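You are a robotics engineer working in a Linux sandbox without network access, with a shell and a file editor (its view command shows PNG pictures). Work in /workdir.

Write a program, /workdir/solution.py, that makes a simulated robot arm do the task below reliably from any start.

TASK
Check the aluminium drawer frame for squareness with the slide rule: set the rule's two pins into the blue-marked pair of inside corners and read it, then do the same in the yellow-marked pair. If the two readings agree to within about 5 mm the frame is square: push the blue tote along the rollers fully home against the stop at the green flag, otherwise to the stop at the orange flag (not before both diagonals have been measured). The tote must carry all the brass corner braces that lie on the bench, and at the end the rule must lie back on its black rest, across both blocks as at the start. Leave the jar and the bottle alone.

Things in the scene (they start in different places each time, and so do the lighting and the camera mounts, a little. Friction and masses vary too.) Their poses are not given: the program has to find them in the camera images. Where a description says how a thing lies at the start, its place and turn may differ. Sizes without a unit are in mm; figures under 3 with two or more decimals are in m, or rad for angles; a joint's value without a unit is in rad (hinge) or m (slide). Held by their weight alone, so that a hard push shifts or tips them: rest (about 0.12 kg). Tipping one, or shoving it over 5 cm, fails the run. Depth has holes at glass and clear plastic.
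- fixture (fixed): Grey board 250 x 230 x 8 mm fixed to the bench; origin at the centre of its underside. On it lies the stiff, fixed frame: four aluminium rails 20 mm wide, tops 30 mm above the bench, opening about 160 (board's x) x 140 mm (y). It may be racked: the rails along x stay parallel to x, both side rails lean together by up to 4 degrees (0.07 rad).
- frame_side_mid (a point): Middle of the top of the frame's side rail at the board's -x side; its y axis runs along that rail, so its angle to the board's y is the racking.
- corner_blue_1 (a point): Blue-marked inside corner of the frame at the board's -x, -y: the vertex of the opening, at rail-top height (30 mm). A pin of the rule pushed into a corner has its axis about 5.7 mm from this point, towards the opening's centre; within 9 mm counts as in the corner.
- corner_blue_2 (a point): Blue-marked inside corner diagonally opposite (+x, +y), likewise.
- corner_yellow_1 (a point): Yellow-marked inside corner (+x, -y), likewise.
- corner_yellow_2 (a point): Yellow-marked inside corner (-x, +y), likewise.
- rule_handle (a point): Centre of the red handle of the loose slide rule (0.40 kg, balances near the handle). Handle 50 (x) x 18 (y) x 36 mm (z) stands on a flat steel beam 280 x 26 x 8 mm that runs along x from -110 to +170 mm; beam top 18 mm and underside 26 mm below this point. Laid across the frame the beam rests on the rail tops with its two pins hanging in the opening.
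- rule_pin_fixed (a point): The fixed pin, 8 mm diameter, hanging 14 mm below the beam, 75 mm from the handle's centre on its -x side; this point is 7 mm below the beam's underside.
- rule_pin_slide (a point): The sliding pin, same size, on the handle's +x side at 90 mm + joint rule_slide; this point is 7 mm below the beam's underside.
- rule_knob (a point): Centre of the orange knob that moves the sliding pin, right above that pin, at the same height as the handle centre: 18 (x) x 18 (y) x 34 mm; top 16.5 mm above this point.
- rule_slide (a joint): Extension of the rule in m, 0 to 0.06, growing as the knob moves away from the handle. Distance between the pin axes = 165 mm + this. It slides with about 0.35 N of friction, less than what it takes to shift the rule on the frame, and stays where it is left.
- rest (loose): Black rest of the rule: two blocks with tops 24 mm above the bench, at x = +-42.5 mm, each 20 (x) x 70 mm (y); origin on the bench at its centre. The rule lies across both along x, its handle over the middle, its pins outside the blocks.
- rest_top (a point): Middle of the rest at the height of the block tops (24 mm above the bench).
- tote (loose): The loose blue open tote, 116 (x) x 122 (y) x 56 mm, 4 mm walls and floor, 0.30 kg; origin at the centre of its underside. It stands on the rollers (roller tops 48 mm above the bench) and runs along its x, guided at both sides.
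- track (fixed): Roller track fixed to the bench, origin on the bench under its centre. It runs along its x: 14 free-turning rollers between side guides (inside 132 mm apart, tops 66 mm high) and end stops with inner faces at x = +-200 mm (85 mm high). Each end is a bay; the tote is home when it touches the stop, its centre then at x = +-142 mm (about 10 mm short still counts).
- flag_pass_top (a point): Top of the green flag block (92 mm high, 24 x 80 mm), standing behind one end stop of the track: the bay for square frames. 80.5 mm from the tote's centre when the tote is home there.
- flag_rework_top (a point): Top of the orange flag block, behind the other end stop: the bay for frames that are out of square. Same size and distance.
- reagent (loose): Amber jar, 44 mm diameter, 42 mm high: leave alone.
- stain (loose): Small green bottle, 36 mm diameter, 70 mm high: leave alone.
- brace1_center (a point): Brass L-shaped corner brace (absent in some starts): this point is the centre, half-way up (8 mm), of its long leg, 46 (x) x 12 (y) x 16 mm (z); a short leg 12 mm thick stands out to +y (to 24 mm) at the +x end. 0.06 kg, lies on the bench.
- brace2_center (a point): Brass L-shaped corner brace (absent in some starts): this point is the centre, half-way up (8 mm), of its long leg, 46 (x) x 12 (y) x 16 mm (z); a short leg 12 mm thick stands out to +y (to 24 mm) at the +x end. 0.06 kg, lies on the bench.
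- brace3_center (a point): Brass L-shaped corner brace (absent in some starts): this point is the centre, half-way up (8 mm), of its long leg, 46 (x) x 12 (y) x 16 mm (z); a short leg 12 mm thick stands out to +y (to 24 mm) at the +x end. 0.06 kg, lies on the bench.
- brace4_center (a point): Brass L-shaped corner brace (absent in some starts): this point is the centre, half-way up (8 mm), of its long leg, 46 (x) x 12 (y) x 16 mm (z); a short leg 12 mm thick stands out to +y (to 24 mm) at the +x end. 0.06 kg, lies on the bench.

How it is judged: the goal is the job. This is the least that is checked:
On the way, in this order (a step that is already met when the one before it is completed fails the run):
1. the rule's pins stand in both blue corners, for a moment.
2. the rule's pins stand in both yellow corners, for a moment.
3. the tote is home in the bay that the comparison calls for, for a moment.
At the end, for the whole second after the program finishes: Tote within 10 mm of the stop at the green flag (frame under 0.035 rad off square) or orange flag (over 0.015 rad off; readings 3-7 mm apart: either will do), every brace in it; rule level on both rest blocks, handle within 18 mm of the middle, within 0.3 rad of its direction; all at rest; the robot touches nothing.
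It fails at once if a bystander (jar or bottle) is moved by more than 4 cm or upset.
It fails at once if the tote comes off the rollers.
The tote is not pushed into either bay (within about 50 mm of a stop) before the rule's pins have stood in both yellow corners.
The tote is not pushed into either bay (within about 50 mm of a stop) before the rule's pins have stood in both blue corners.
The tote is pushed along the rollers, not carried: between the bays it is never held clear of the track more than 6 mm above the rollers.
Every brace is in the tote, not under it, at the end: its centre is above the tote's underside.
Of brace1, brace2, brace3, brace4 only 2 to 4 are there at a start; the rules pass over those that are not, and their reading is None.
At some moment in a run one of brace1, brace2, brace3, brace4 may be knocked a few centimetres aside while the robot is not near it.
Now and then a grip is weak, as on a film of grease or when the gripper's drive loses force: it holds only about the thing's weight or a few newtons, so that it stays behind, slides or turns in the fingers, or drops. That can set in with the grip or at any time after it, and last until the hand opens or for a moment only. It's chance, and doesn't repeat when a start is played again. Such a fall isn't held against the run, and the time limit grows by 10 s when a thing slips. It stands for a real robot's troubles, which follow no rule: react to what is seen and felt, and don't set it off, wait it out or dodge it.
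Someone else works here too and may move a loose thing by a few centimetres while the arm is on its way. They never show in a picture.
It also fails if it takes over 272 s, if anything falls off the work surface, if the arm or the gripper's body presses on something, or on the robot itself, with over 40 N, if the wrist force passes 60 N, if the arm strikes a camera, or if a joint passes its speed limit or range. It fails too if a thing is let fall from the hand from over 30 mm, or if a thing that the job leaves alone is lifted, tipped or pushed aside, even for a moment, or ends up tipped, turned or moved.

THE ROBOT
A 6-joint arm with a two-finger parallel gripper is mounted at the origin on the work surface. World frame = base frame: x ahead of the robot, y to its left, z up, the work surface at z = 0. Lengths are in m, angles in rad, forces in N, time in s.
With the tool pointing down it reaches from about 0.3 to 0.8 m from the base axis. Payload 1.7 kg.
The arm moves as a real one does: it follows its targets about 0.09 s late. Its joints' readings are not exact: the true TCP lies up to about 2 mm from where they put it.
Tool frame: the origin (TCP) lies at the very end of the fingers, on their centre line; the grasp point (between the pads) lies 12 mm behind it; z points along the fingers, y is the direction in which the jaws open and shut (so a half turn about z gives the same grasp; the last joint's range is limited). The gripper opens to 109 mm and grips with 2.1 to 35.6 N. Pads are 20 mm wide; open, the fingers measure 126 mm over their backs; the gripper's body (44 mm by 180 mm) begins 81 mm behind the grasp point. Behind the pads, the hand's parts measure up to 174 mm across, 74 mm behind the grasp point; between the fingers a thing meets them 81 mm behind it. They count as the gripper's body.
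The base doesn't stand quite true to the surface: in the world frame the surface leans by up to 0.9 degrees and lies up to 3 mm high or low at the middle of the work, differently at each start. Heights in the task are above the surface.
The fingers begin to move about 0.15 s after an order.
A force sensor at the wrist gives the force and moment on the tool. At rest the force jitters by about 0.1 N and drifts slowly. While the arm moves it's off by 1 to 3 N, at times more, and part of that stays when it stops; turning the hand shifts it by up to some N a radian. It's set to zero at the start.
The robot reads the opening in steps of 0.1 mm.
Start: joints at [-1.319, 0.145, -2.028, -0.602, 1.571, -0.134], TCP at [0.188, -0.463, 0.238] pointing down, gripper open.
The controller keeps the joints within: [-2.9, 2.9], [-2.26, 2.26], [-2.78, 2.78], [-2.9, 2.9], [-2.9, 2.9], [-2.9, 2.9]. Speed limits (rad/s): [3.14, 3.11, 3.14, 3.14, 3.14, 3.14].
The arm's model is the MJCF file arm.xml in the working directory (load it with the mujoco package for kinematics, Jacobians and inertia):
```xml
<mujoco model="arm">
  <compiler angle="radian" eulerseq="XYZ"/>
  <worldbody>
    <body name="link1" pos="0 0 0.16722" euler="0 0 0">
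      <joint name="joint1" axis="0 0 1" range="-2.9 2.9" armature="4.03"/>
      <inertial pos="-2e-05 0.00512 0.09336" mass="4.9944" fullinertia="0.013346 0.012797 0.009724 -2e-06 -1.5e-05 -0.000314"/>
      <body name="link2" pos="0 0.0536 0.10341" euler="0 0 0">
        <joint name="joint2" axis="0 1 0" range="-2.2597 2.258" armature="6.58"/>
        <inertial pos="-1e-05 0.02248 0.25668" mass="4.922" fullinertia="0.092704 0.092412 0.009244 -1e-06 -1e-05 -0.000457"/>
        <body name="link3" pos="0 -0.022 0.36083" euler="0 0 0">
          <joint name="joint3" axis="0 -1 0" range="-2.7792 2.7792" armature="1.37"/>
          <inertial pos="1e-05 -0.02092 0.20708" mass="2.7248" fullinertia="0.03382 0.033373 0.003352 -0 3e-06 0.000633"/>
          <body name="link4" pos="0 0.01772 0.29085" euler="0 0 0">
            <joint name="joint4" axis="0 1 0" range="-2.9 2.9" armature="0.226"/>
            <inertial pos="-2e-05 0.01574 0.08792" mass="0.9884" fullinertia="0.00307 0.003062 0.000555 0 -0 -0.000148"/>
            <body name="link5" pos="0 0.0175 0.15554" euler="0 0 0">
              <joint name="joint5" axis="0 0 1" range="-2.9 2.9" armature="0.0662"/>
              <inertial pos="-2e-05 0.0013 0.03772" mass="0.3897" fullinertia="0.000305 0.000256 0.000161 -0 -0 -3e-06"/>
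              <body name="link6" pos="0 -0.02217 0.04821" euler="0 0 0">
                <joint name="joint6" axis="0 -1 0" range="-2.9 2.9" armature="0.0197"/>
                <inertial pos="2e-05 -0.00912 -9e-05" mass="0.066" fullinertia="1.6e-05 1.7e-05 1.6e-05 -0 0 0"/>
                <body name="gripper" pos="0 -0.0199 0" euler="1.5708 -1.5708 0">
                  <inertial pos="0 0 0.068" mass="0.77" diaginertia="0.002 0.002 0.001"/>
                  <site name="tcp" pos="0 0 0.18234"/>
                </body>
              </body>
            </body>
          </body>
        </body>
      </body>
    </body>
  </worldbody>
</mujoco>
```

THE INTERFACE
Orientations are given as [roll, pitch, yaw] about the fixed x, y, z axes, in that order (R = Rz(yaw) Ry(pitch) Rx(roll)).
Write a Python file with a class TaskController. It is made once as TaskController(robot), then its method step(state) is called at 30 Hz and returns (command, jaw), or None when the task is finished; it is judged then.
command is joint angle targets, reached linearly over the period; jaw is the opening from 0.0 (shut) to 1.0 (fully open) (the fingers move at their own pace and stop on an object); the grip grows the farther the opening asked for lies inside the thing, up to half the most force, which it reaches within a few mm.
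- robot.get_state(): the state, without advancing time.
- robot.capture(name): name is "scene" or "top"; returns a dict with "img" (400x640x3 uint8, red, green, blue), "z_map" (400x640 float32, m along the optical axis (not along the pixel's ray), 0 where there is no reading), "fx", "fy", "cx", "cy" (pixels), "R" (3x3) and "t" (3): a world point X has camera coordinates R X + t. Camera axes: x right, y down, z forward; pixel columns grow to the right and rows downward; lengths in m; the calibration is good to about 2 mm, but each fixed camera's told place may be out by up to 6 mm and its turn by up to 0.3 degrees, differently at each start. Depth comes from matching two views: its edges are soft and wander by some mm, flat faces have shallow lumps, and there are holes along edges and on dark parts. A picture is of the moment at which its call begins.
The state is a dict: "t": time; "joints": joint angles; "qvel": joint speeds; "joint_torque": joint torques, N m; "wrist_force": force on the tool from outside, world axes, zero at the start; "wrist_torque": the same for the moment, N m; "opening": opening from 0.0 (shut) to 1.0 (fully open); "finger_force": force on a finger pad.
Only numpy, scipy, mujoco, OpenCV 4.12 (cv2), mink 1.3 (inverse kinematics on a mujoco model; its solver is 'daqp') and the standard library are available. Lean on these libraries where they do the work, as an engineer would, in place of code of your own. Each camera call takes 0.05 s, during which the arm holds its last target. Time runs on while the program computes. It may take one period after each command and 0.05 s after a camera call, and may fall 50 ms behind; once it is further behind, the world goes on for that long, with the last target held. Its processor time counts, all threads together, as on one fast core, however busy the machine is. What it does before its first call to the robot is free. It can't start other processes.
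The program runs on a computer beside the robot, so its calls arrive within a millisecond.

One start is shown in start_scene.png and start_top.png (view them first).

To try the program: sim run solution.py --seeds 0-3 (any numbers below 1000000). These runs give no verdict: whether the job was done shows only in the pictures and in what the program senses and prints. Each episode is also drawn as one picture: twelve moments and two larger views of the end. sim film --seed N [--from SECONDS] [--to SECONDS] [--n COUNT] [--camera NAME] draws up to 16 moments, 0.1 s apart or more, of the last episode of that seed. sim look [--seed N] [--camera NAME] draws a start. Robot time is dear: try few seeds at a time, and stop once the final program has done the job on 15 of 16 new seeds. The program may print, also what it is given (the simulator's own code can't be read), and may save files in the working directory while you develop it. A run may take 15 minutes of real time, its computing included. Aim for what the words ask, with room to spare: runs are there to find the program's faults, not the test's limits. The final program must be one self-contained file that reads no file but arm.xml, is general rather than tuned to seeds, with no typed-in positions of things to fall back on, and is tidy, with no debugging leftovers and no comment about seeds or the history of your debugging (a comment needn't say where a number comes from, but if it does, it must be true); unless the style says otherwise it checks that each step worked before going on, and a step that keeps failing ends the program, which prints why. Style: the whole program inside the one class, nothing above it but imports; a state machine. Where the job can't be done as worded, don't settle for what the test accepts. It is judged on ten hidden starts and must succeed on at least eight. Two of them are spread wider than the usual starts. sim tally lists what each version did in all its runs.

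View /workdir/start_scene.png

View /workdir/start_top.png

```bash
cd /workdir; ls -la; sim --help; nproc; python -V; cat arm.xml | head -5
```

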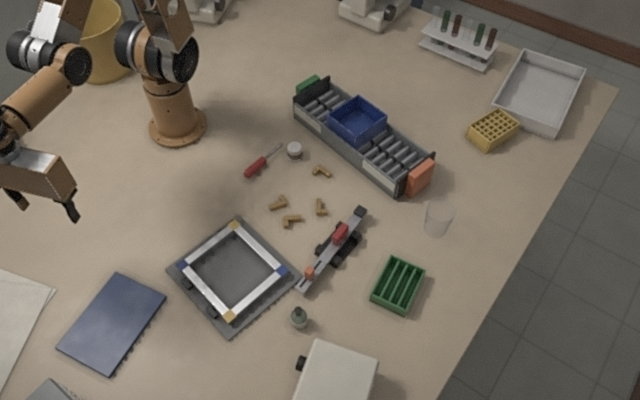

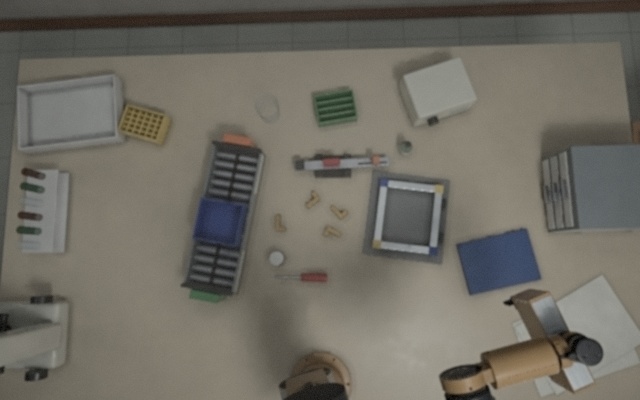

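```text
total 644
drwxr-xr-x  3 agent agent   4096 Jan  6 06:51 .
drwxr-xr-x 23 root  root    4096 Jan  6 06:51 ..
-rw-r--r--  1 agent agent   2083 Jan  1  1970 arm.xml
drwxr-xr-x  2 agent agent   4096 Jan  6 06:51 pics
-rw-r--r--  1 agent agent 338201 Jan  1  1970 start_scene.png
-rw-r--r--  1 agent agent 299707 Jan  1  1970 start_top.png
usage: sim [-h] {run,look,film,tally} ...

positional arguments:
  {run,look,film,tally}

options:
  -h, --help            show this help message and exit
4
Python 3.13.15
<mujoco model="arm">
  <compiler angle="radian" eulerseq="XYZ"/>
  <worldbody>
    <body name="link1" pos="0 0 0.16722" euler="0 0 0">
      <joint name="joint1" axis="0 0 1" range="-2.9 2.9" armature="4.03"/>
```

```bash
cd /workdir; for c in run look film tally; do sim $c --help; done; ls pics; pip list 2>/dev/null
```

```text
usage: sim run [-h] [--seeds SEEDS] [--film] program

positional arguments:
  program

options:
  -h, --help     show this help message and exit
  --seeds SEEDS
  --film
usage: sim look [-h] [--seed SEED] [--camera CAMERA]

options:
  -h, --help       show this help message and exit
  --seed SEED
  --camera CAMERA
usage: sim film [-h] [--seed SEED] [--from START] [--to STOP] [--n N]
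                [--camera CAMERA]

options:
  -h, --help       show this help message and exit
  --seed SEED
  --from START
  --to STOP
  --n N
  --camera CAMERA
usage: sim tally [-h] [program]

positional arguments:
  program

options:
  -h, --help  show this help message and exit
```

```bash
cd /workdir; mkdir -p dev data; cat > dev/grab.py <<'E'
import numpy as np, pickle, os, time
class TaskController:
    def __init__(s, robot):
        s.r=robot
    def step(s, st):
        d={'st':st}
        for c in('top','scene'):
            d[c]=[s.r.capture(c) for i in range(4)]
        n=len(os.listdir('data'))
        f='data/g_%d.pkl'%int(abs(d['top'][0]['t'][0])*1e7)
        pickle.dump(d,open(f,'wb')); print(f, st, s.r.get_state()['t'])
        return None
E
time sim run dev/grab.py --seeds 0-3; ls data pics
```

```text
seed 0: ran (1.7 s)
  peaks (forces smoothed over 0.04 s; joint_speed as a share of its limit): {'wrist_N': 0.08, 'joint_speed': 0.0}
  printed:
    data/g_326791.pkl {'t': 0.0, 'joints': array([-1.31902299,  0.14558317, -2.02904358, -0.601918  ,  1.57080082,
           -0.13406611]), 'qvel': array([ 0.00052735, -0.00037078, -0.00116181, -0.00042661, -0.00114014,
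            0.00021065]), 'joint_torque': array([-7.10244589e-02, -1.71767377e+01,  1.72472614e+01, -3.18066955e+00,
           -1.77812953e-03,  1.95475211e-03]), 'wrist_force': array([0., 0., 0.]), 'wrist_torque': array([-9.06042205e-05, -1.27483033e-03,  7.71158123e-04]), 'finger_force': 0.0, 'opening': 0.999705828277257} 0.4
seed 1: ran (1.7 s)
  peaks (forces smoothed over 0.04 s; joint_speed as a share of its limit): {'wrist_N': 0.08, 'joint_speed': 0.0}
  printed:
    data/g_106907.pkl {'t': 0.0, 'joints': array([-1.31900054,  0.14561643, -2.02908207, -0.60194919,  1.57080043,
           -0.13398487]), 'qvel': array([-9.65944180e-05,  4.08446650e-04, -1.07346015e-04,  2.99906410e-04,
            1.13869981e-03,  9.47838331e-04]), 'joint_torque': array([ 2.09265217e-01, -1.73119244e+01,  1.71818247e+01, -3.17537249e+00,
            1.47266957e-02,  4.59543869e-03]), 'wrist_force': array([0., 0., 0.]), 'wrist_torque': array([0.01477601, 0.0098501 , 0.00556776]), 'finger_force': 0.0, 'opening': 0.999705828277257} 0.4
seed 2: ran (1.7 s)
  peaks (forces smoothed over 0.04 s; joint_speed as a share of its limit): {'wrist_N': 0.02, 'joint_speed': 0.0}
  printed:
    data/g_441295.pkl {'t': 0.0, 'joints': array([-1.31894917,  0.14561114, -2.02910697, -0.60192085,  1.57077802,
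           -0.13396021]), 'qvel': array([-3.37814598e-04, -5.34484666e-04,  6.61535481e-04,  6.54147948e-05,
            7.16958808e-04, -1.01918956e-03]), 'joint_torque': array([-1.36538523e-01, -1.71584963e+01,  1.30466048e+01, -3.18159946e+00,
           -3.63732722e-03, -3.49290667e-03]), 'wrist_force': array([0., 0., 0.]), 'wrist_torque': array([-0.00022683,  0.00214663,  0.00161876]), 'finger_force': 0.0, 'opening': 0.999705828277257} 0.4
seed 3: ran (1.7 s)
  peaks (forces smoothed over 0.04 s; joint_speed as a share of its limit): {'wrist_N': 0.08, 'joint_speed': 0.0}
  printed:
    data/g_218335.pkl {'t': 0.0, 'joints': array([-1.31897549,  0.14560905, -2.02909513, -0.60192541,  1.57085874,
           -0.13400107]), 'qvel': array([-7.24428879e-04,  5.07020291e-04,  2.10538197e-05,  9.15196898e-04,
           -2.66089902e-04, -8.24256748e-04]), 'joint_torque': array([-2.71014506e-01, -2.43127775e+01,  1.71791130e+01, -3.16898908e+00,
           -9.54967635e-03, -6.89664850e-04]), 'wrist_force': array([0., 0., 0.]), 'wrist_torque': array([-0.01163233,  0.00182194,  0.00886762]), 'finger_force': 0.0, 'opening': 0.999705828277257} 0.4
4 run
data:
g_106907.pkl
g_218335.pkl
g_326791.pkl
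g_441295.pkl

pics:

real	0m14.376s
user	0m0.039s
sys	0m0.008s
```

```bash
cd /workdir; mv data/g_326791.pkl data/s0.pkl; mv data/g_106907.pkl data/s1.pkl; mv data/g_441295.pkl data/s2.pkl; mv data/g_218335.pkl data/s3.pkl
sed -i "s/print(f, st, s.r.get_state()\['t'\])/print(f)/" dev/grab.py
sim run dev/grab.py --seeds 4-23 > dev/out.txt; python - <<'E'
import re,os
t=open('dev/out.txt').read()
for s,f in re.findall(r'seed (\d+):.*?(data/g_\d+.pkl)',t,re.S): os.rename(f,'data/s%s.pkl'%s)
E
ls data; python - <<'E'
import pickle,numpy as np,cv2
np.set_printoptions(precision=4,suppress=True)
for s in range(3):
    d=pickle.load(open(f'data/s{s}.pkl','rb'))
    for c in('top','scene'):
        k=d[c][0]; print(c,k['fx'],k['fy'],k['cx'],k['cy'],-k['R'].T@k['t'],k['R'][2], [np.std(d[c][0]['img'].astype(float)-d[c][1]['img']), np.median(abs(d[c][0]['z_map']-d[c][1]['z_map']))])
for g in range(2):
  ims=[pickle.load(open(f'data/s{s}.pkl','rb'))['top'][0]['img'][...,::-1] for s in range(g*12,g*12+12)]
  cv2.imwrite(f'pics/m{g}.png',np.vstack([np.hstack(ims[i*3:i*3+3]) for i in range(4)]))
E
```

View /workdir/pics/m0.png

View /workdir/pics/m1.png

```text
s0.pkl
s1.pkl
s10.pkl
s11.pkl
s12.pkl
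s13.pkl
s14.pkl
s15.pkl
s16.pkl
s17.pkl
s18.pkl
s19.pkl
s2.pkl
s20.pkl
s21.pkl
s22.pkl
s23.pkl
s3.pkl
s4.pkl
s5.pkl
s6.pkl
s7.pkl
s8.pkl
s9.pkl
top 414.97039264302765 414.97039264302765 319.67790538661166 199.19777667295324 [ 0.3332 -0.043   1.2088] [ 0.1736  0.0052 -0.9848] [np.float64(2.145706985446048), np.float32(0.0028316379)]
scene 504.4955171488722 504.4955171488722 313.05226012651144 199.93348629525465 [ 0.9464 -0.5944  1.0984] [-0.3441  0.4601 -0.8185] [np.float64(2.3043618053706316), np.float32(0.0033705235)]
top 414.97039264302765 414.97039264302765 319.67790538661166 199.19777667295324 [ 0.3307 -0.0214  1.2296] [ 0.17   -0.0001 -0.9854] [np.float64(2.2222954305839426), np.float32(0.0029328465)]
scene 504.4955171488722 504.4955171488722 313.05226012651144 199.93348629525465 [ 0.962  -0.6057  1.0572] [-0.3584  0.482  -0.7995] [np.float64(2.310614915770134), np.float32(0.0033632517)]
top 414.97039264302765 414.97039264302765 319.67790538661166 199.19777667295324 [ 0.3236 -0.0182  1.2315] [ 0.1803 -0.0144 -0.9835] [np.float64(2.2501008264894313), np.float32(0.0029244423)]
scene 504.4955171488722 504.4955171488722 313.05226012651144 199.93348629525465 [ 0.9625 -0.5903  1.0811] [-0.3493  0.452  -0.8208] [np.float64(2.34674257998031), np.float32(0.0033193827)]
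```

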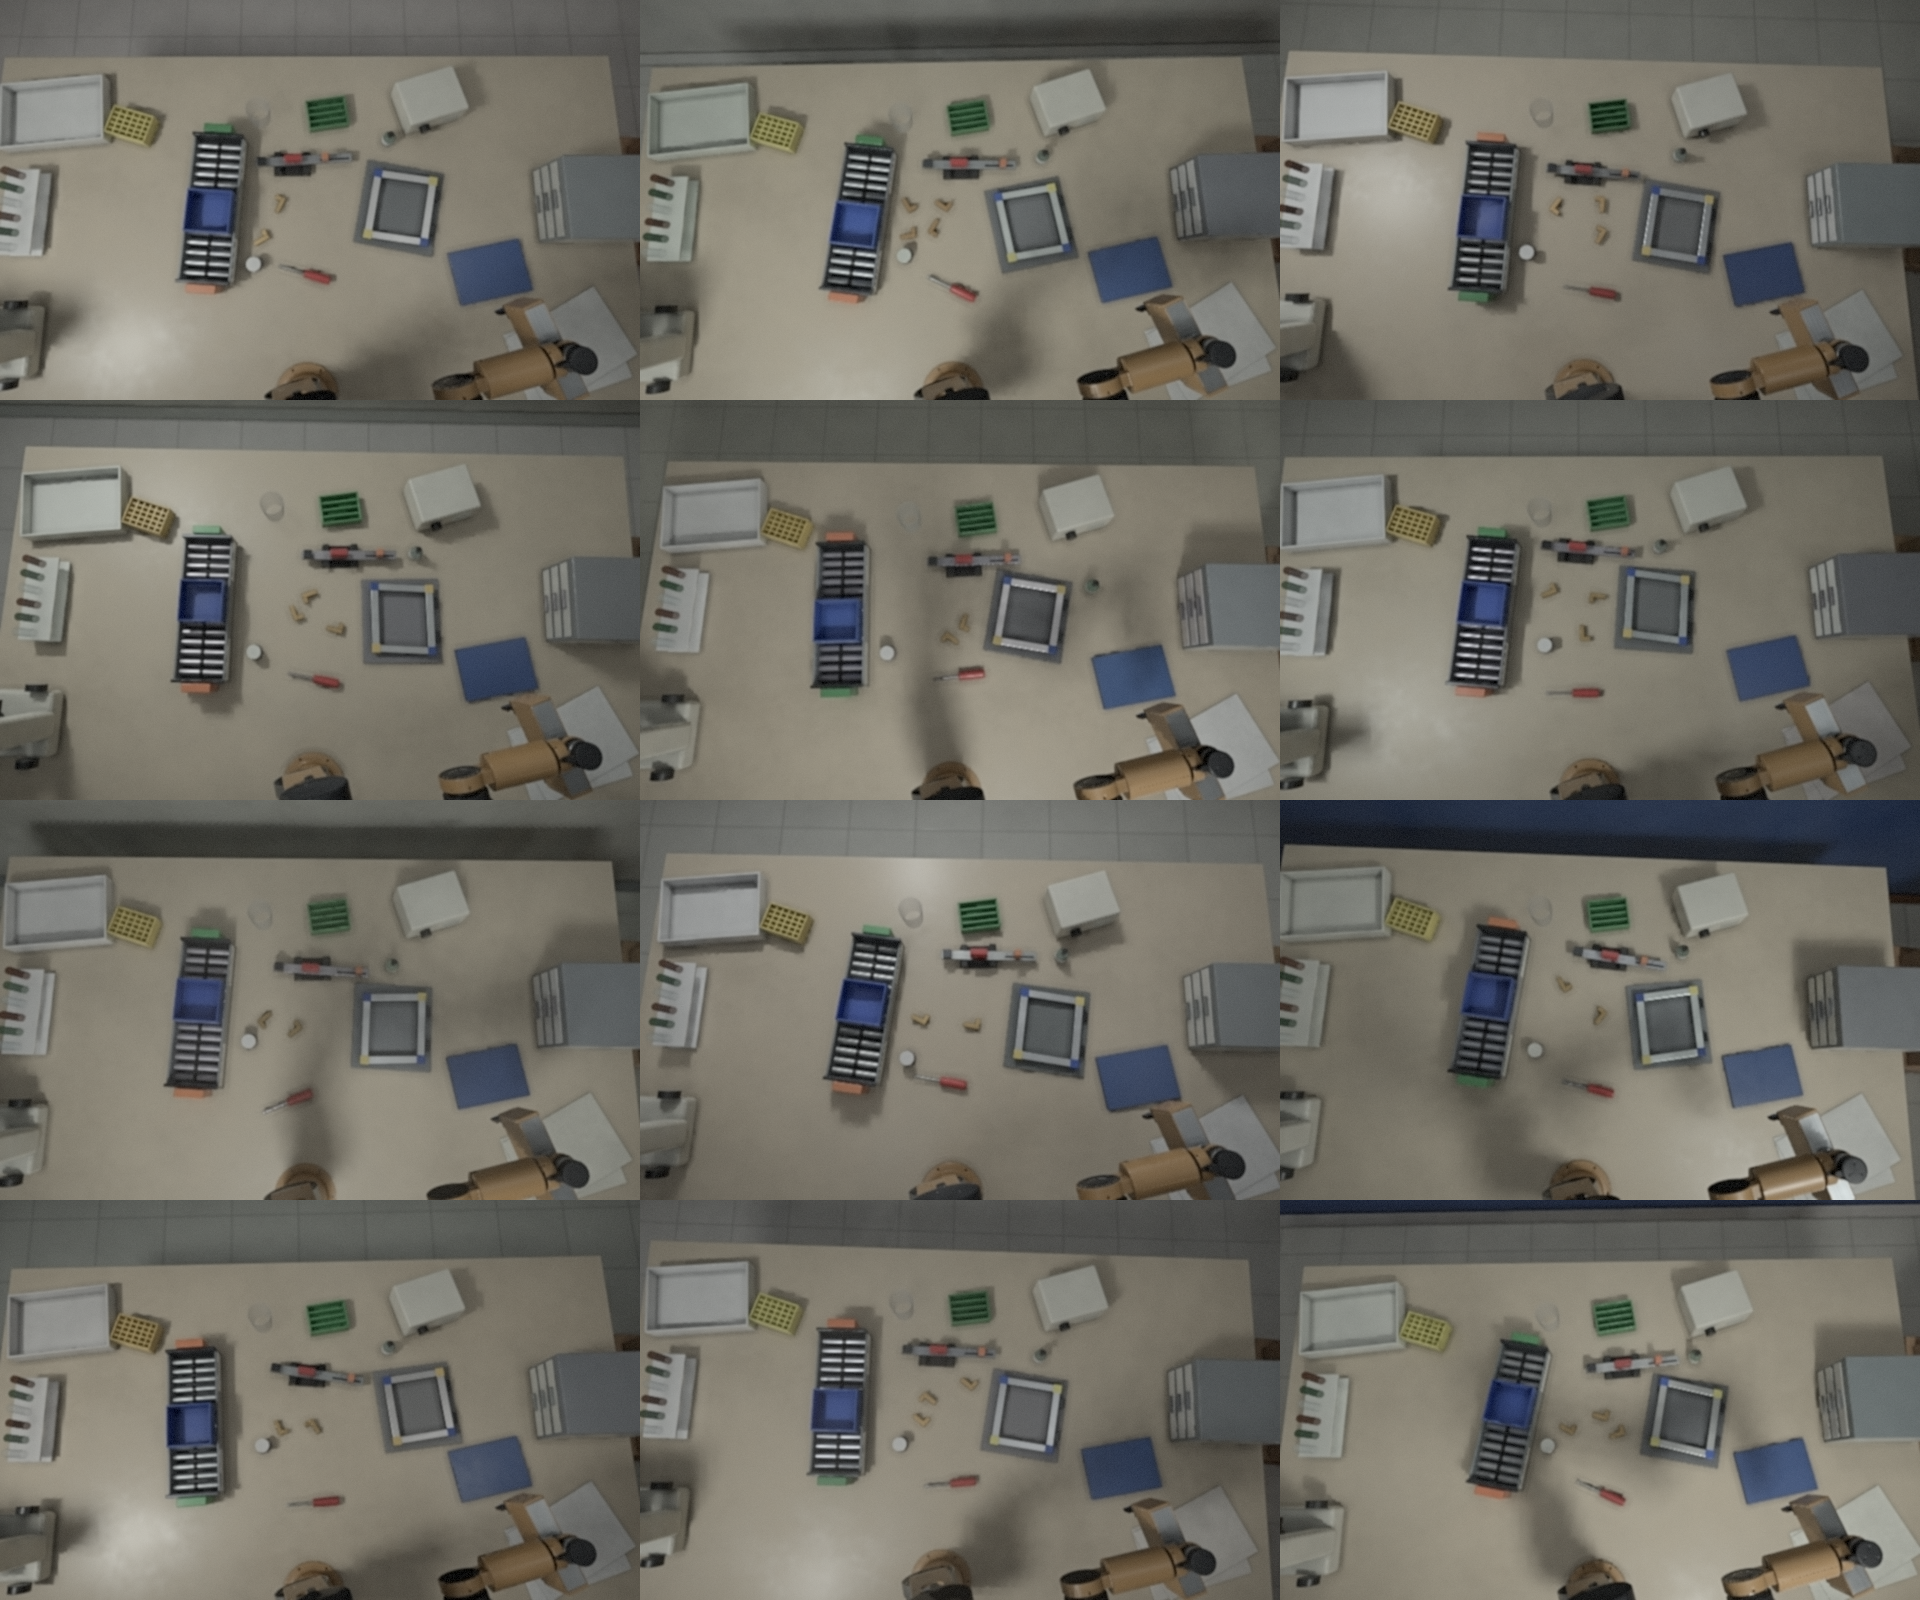

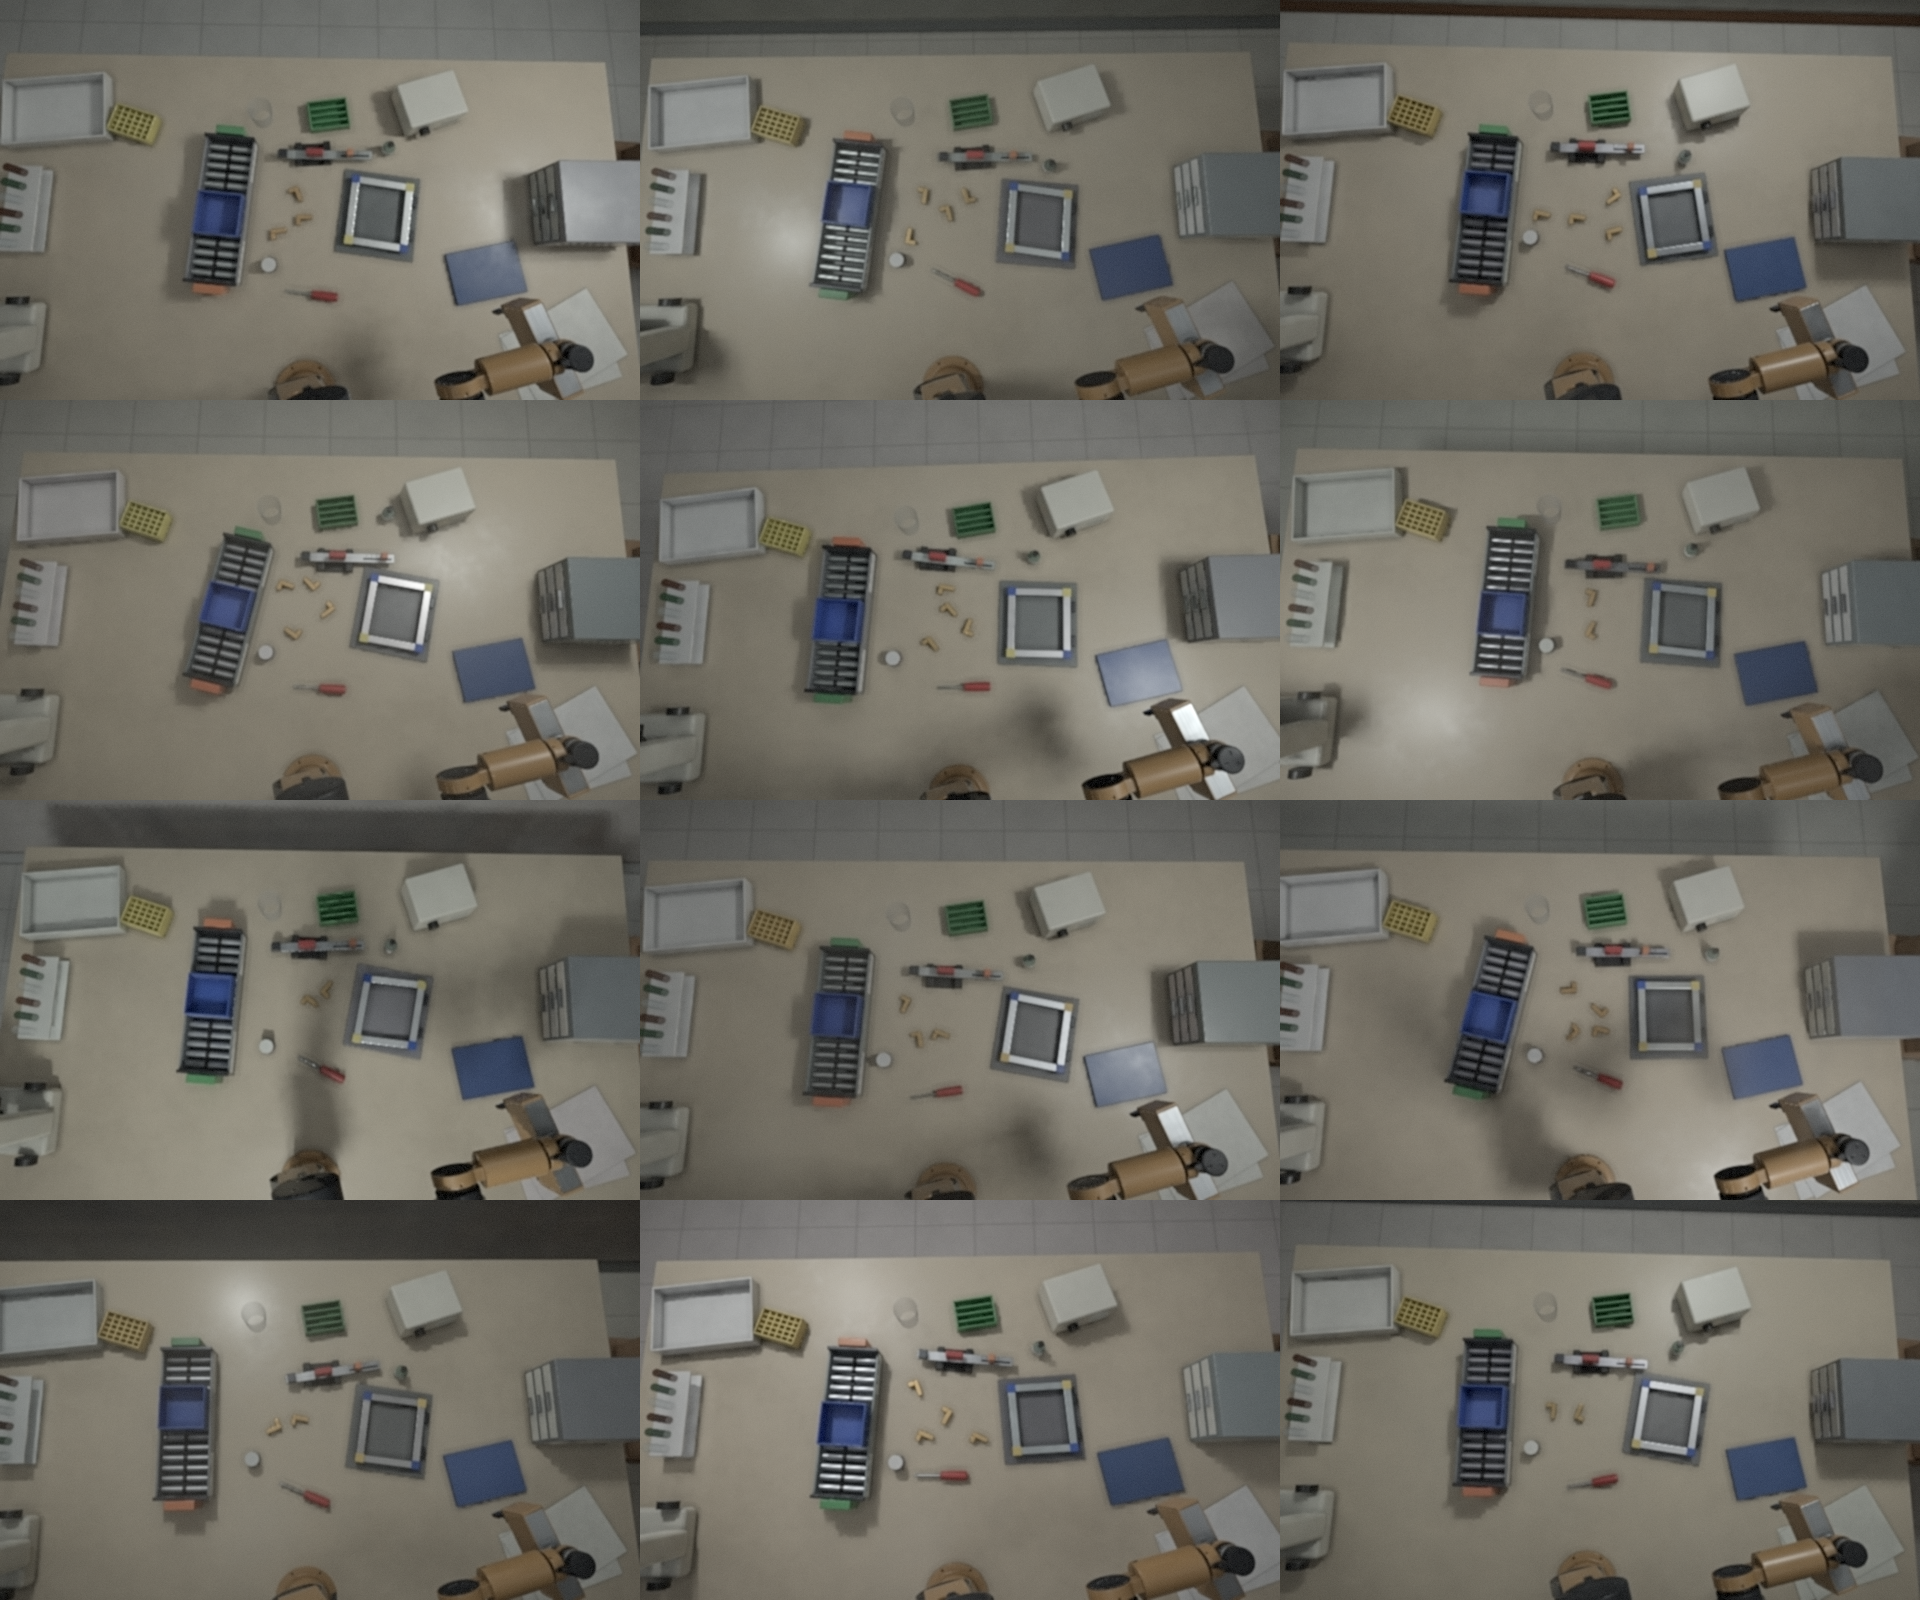

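```bash
cd /workdir; cat > dev/u.py <<'E'
import pickle,numpy as np,cv2
np.set_printoptions(precision=4,suppress=True,linewidth=160)
def load(s): return pickle.load(open(f'/workdir/data/s{s}.pkl','rb'))
def avg(L):
    k=dict(L[0]); k['img']=np.mean([l['img'] for l in L],0).astype(np.float32)
    Z=np.array([l['z_map'] for l in L]); n=(Z>0).sum(0); k['z_map']=np.where(n>=2,Z.sum(0)/np.maximum(n,1),0); return k
def cloud(k):
    v,u=np.mgrid[:400,:640]; z=k['z_map']
    P=np.stack([(u-k['cx'])/k['fx']*z,(v-k['cy'])/k['fy']*z,z],-1)
    return (P-k['t'])@k['R']
E
python - <<'E'
import sys; sys.path.insert(0,'dev')
from u import *
d=load(1)
rows=[]
for c,(x0,y0) in(('top',(170,110)),('scene',(150,100))):
    k=avg(d[c]); P=cloud(k)
    w,h=(300,200) if c=='top' else (300,250)
    im=cv2.resize(np.clip(k['img']*1.3,0,255).astype(np.uint8)[y0:y0+h,x0:x0+w,::-1],None,fx=3,fy=3,interpolation=cv2.INTER_CUBIC)
    z=cv2.applyColorMap(np.clip((P[...,2]+.015)/.12*255,0,255).astype(np.uint8),cv2.COLORMAP_TURBO); z[k['z_map']==0]=0
    rows.append(np.hstack([im,cv2.resize(z[y0:y0+h,x0:x0+w],None,fx=3,fy=3,interpolation=cv2.INTER_NEAREST)]))
cv2.imwrite('pics/a.png',np.vstack(rows))
E
```

View /workdir/pics/a.png

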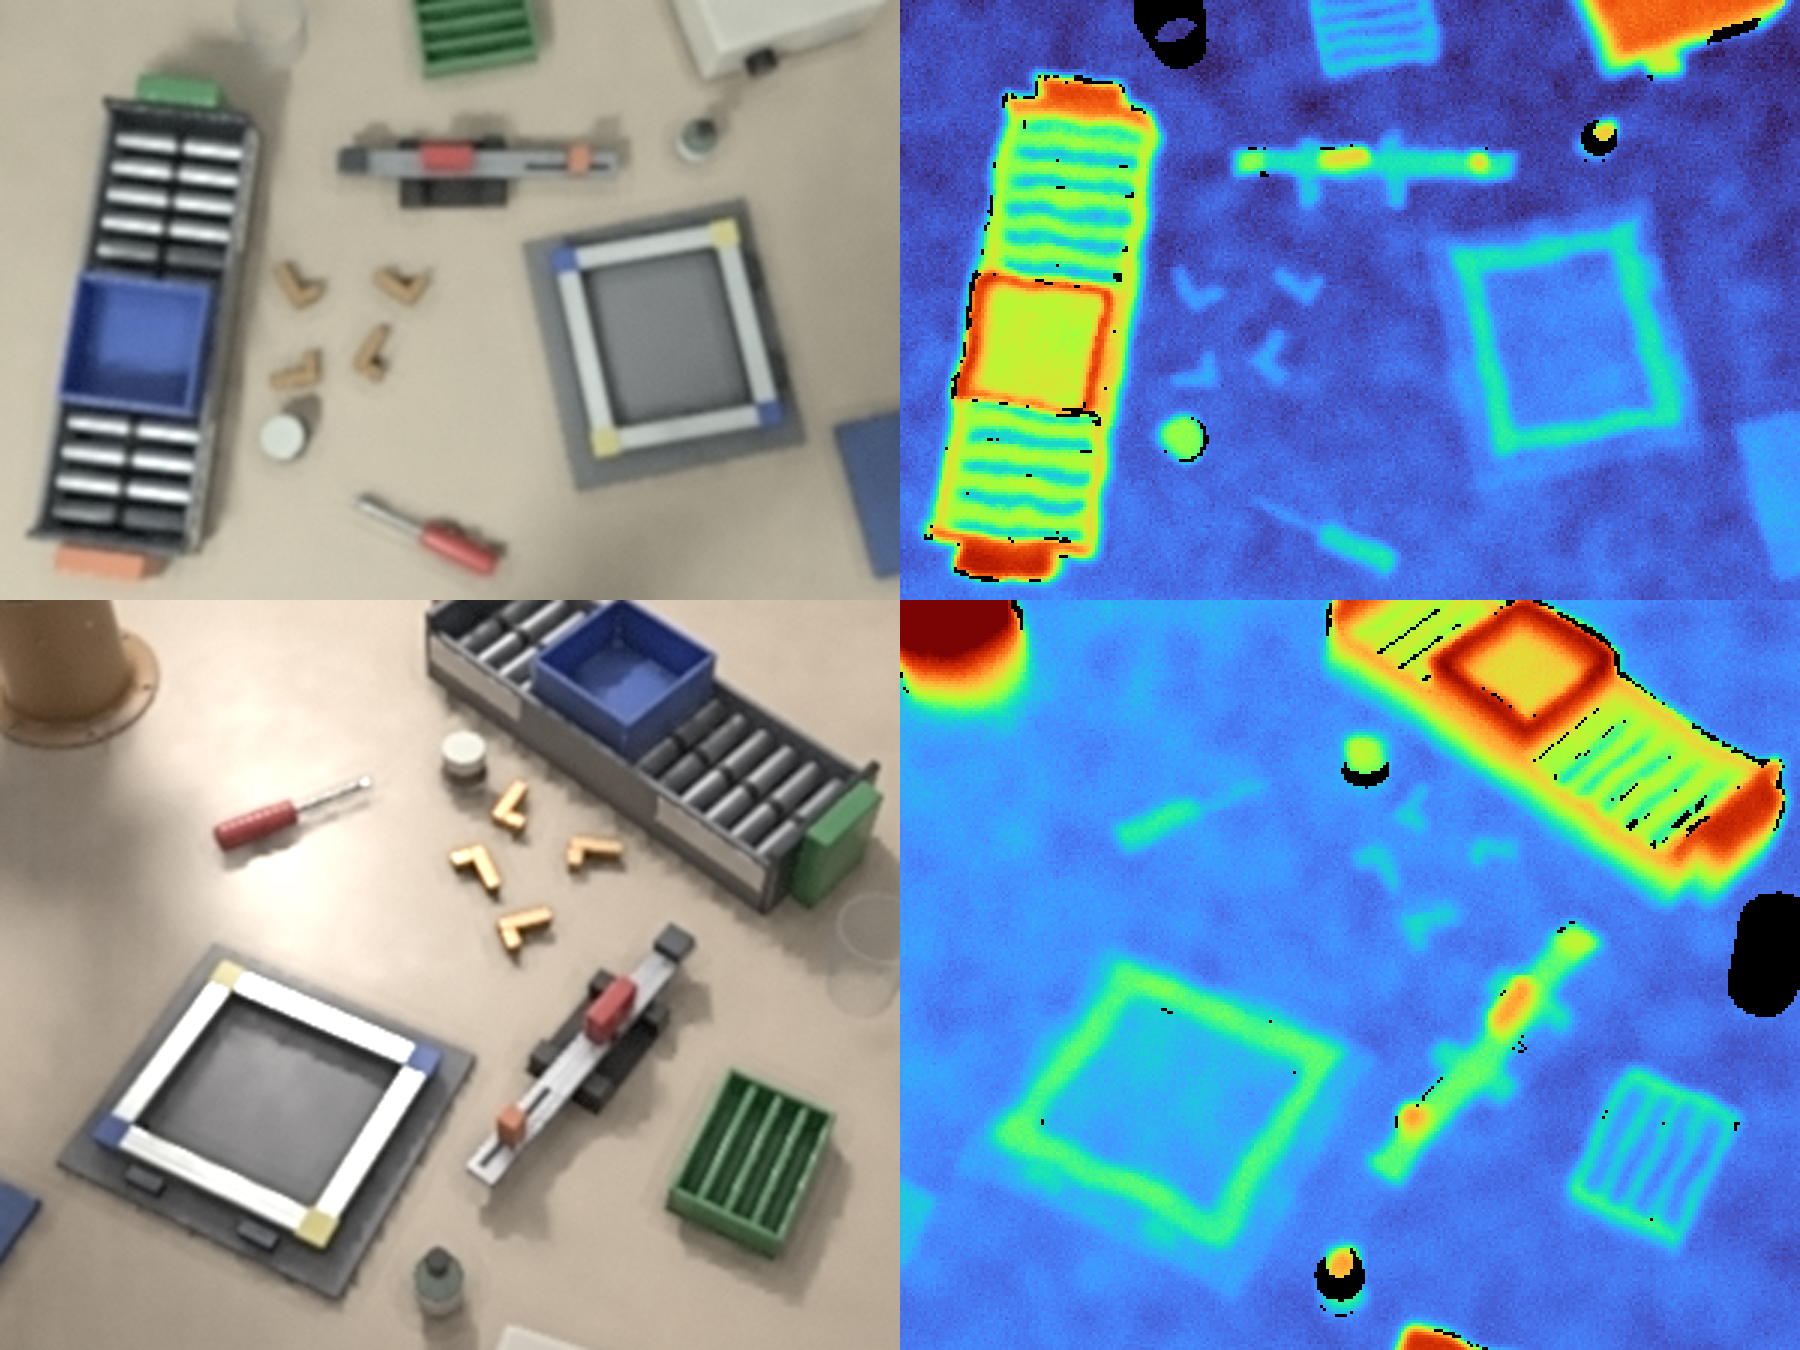

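```bash
cd /workdir; cat > dev/base.py <<'E'
import numpy as np, pickle, mujoco
from scipy.spatial.transform import Rotation as Rot
class TaskController:
    def __init__(s, robot):
        s.r=robot; s.m=mujoco.MjModel.from_xml_path('arm.xml'); s.d=mujoco.MjData(s.m); s.g=None; s.log=[]; s.pics={}; s.jaw=1.
    def fk(s,q):
        s.d.qpos[:]=q; mujoco.mj_kinematics(s.m,s.d); mujoco.mj_comPos(s.m,s.d)
        return s.d.site_xpos[0].copy(), s.d.site_xmat[0].reshape(3,3).copy()
    def ik(s,p,R,q):
        q=q.copy(); J=np.zeros((6,6))
        for i in range(20):
            a,B=s.fk(q); e=np.r_[p-a,Rot.from_matrix(R@B.T).as_rotvec()]
            if np.linalg.norm(e)<1e-6: break
            mujoco.mj_jacSite(s.m,s.d,J[:3],J[3:],0); q+=np.linalg.solve(J.T@J+1e-6*np.eye(6),J.T@e)
        return q
    def down(s,y,t=0): return (Rot.from_euler('z',y)*Rot.from_euler('y',t)*Rot.from_euler('x',np.pi)).as_matrix()
    def move(s,p,R,T,lin=False):
        p0,R0=s.fk(s.q); w=Rot.from_matrix(R@R0.T).as_rotvec(); n=int(T*30)
        for i in range(1,n+1):
            u=i/n
            if not lin: u=u**3*(10-15*u+6*u*u)
            s.q=s.ik(p0+u*(np.array(p)-p0),Rot.from_rotvec(u*w).as_matrix()@R0,s.q); yield
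    def wait(s,T):
        for i in range(int(T*30)): yield
    def snap(s,n):
        s.pics[n]={c:[s.r.capture(c) for i in range(2)] for c in('top','scene')}; s.pics[n]['q']=s.st['joints']; s.pics[n]['o']=s.st['opening']
    def step(s,st):
        s.st=st
        if s.g is None: s.q=st['joints'].copy(); s.g=s.run()
        s.log.append(np.r_[st['t'],s.fk(s.q)[0],s.fk(st['joints'])[0],st['wrist_force'],st['wrist_torque'],st['opening'],st['finger_force'],s.jaw])
        try: next(s.g)
        except StopIteration:
            pickle.dump((np.array(s.log),s.pics),open('data/exp.pkl','wb')); return None
        return s.q,s.jaw
E
cp dev/base.py dev/e1.py; cat >> dev/e1.py <<'E'
    def run(s):
        p,R=s.fk(s.q); print(p,R)
        s.snap('start')
        yield from s.move([.42,-.02,.2],s.down(-.7),2.5); yield from s.wait(.6); s.snap('a'); print(s.q)
        yield from s.move([.42,-.02,.04],s.down(-.7),1.2); yield from s.wait(.6); s.snap('b')
        s.jaw=0.3; yield from s.wait(1.2); s.snap('c')
        s.jaw=0.; yield from s.wait(1.); s.snap('d')
        yield from s.move([.42,-.02,.012],s.down(-.7),.8); yield from s.wait(.6)
        f0=s.st['wrist_force'].copy(); p=np.array([.42,-.02,.012])
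        while s.st['wrist_force'][2]-f0[2]<6 and p[2]>-.012:
            p[2]-=.008/30; s.q=s.ik(p,s.down(-.7),s.q); yield
        yield from s.wait(.6)
        yield from s.move([.42,-.02,.06],s.down(-.7),.8)
        yield from s.move([.46,-.02,.08],s.down(0,-.9),1.8); yield from s.wait(.6); s.snap('e'); print(s.q)
        s.jaw=1; yield from s.wait(1.2); s.snap('f')
        s.jaw=.3; yield from s.wait(1.2); s.snap('g')
E
sim run dev/e1.py --seeds 0; which gnuplot; python -c "import matplotlib"
python - <<'E'
import sys; sys.path.insert(0,'dev')
from u import *
L,P=pickle.load(open('data/exp.pkl','rb'))
rows=[]
for c,(x0,y0) in(('top',(220,150)),('scene',(160,70))):
    r=[cv2.resize(avg(P[n][c])['img'].astype(np.uint8)[y0:y0+180,x0:x0+160,::-1],None,fx=2,fy=2,interpolation=cv2.INTER_CUBIC) for n in 'bcdefg']
    rows.append(np.hstack(r))
cv2.imwrite('pics/a.png',np.vstack(rows))
np.set_printoptions(precision=2,threshold=100000)
for l in L[::5]: print('%.2f'%l[0],l[1:4]*1e3,(l[4:7]-l[1:4])*1e3,l[7:10],l[10:13],l[13:])
E
```

View /workdir/pics/a.png

```text
seed 0: stopped at 13.44 s: the force at the wrist passed 60 N (13.44 s)
  peaks (forces smoothed over 0.04 s; joint_speed as a share of its limit): {'wrist_N': 69.6, 'joint_speed': 0.75}
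  printed:
    [ 0.18805109 -0.46282817  0.23769916] [[ 3.76333150e-01 -9.26484290e-01 -4.68674335e-04]
     [-9.26482472e-01 -3.76333350e-01  1.85464148e-03]
     [-1.89467398e-03 -2.63744515e-04 -9.99998170e-01]]
    [-0.20717453  0.01953402 -2.34309366 -0.79182962  1.57079309  0.49282179]
seed 0 drawn, picture: /workdir/pics/film_25_0.png
1 run
which: no gnuplot in (/usr/local/sbin:/usr/local/bin:/usr/sbin:/usr/bin:/sbin:/bin)
Traceback (most recent call last):
  File "<string>", line 1, in <module>
    import matplotlib
ModuleNotFoundError: No module named 'matplotlib'
Traceback (most recent call last):
  File "<stdin>", line 3, in <module>
FileNotFoundError: [Errno 2] No such file or directory: 'data/exp.pkl'
```

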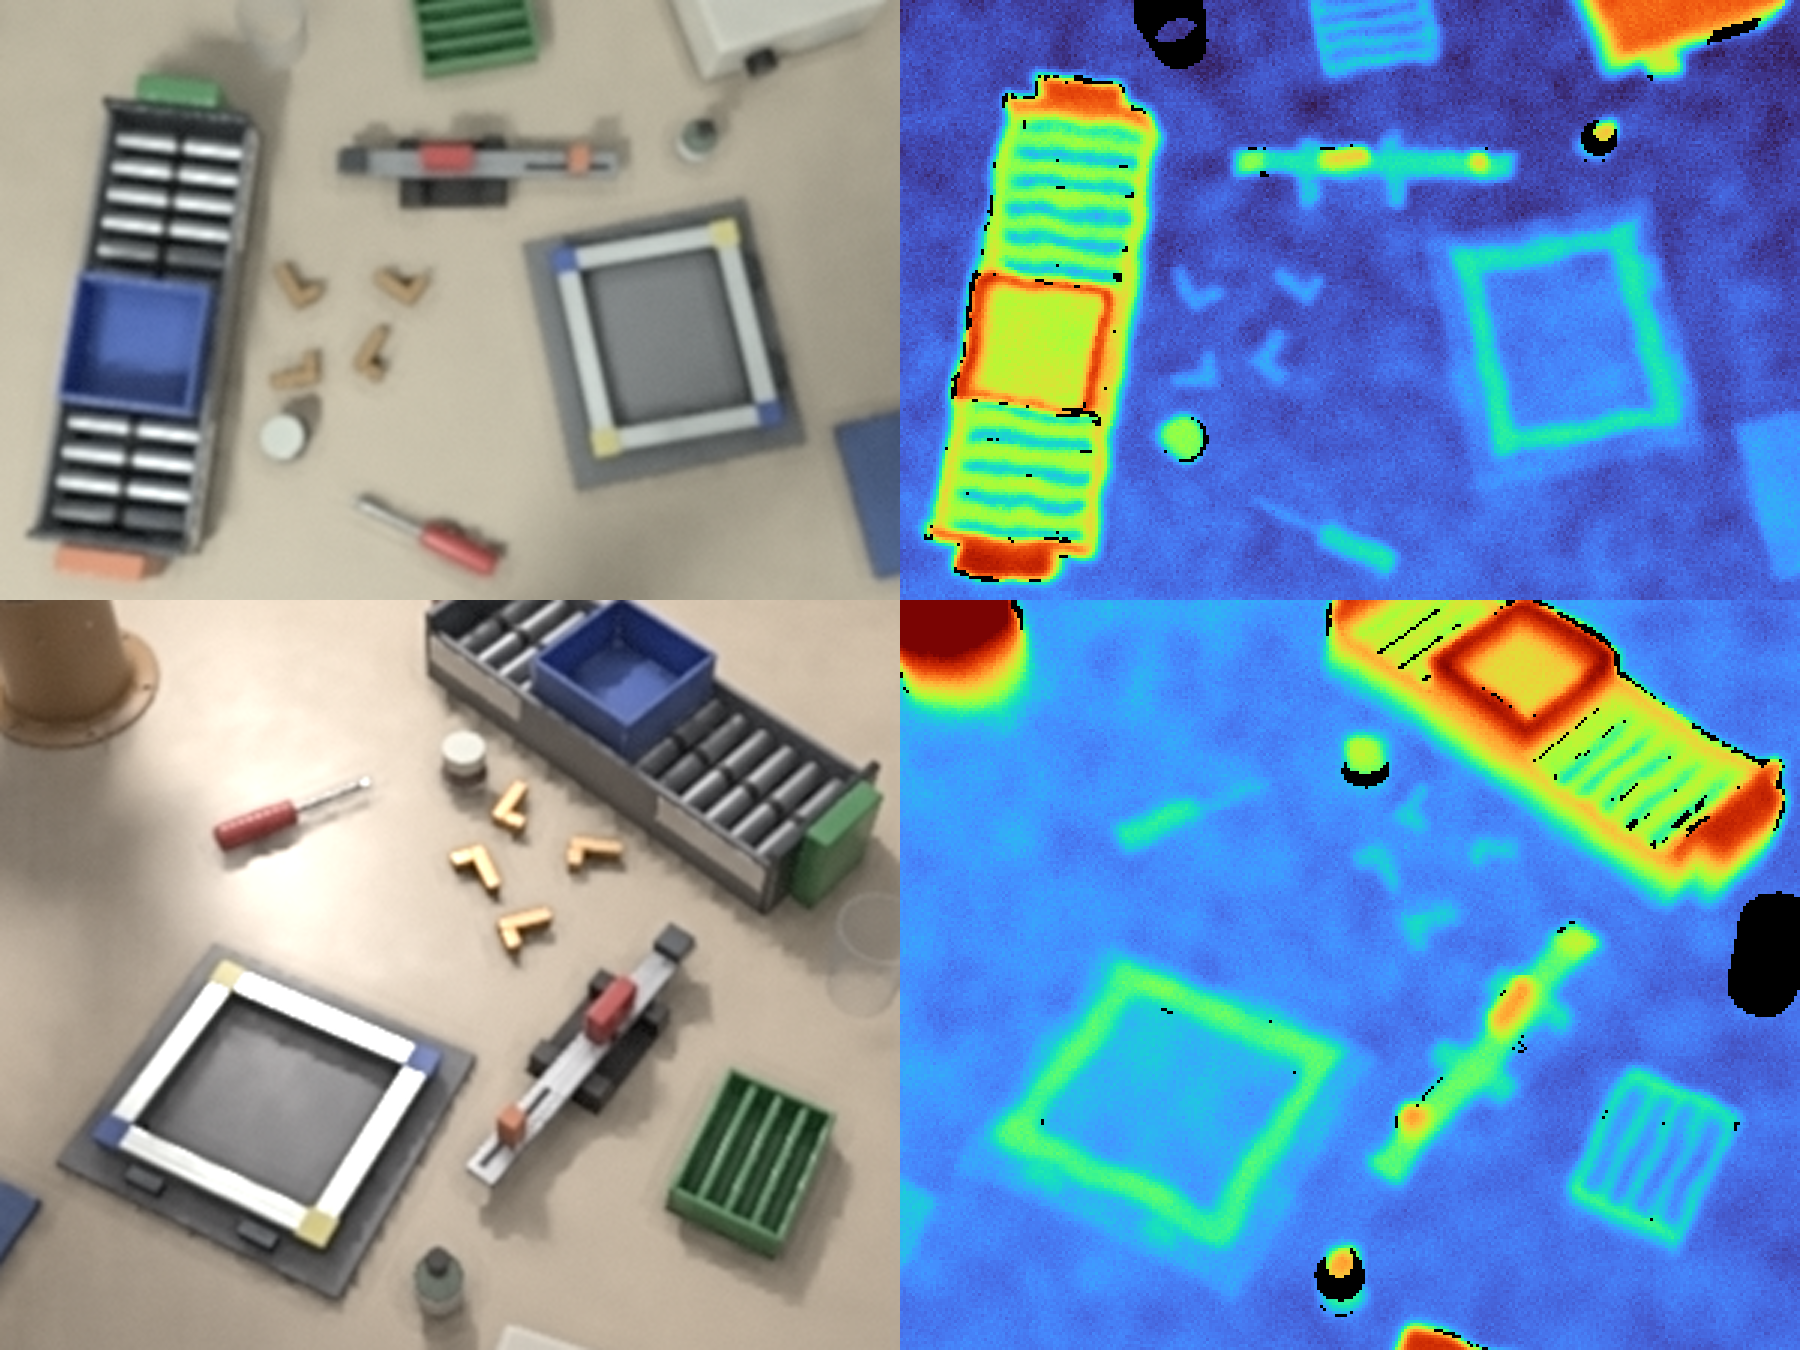

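View /workdir/pics/film_25_0.png

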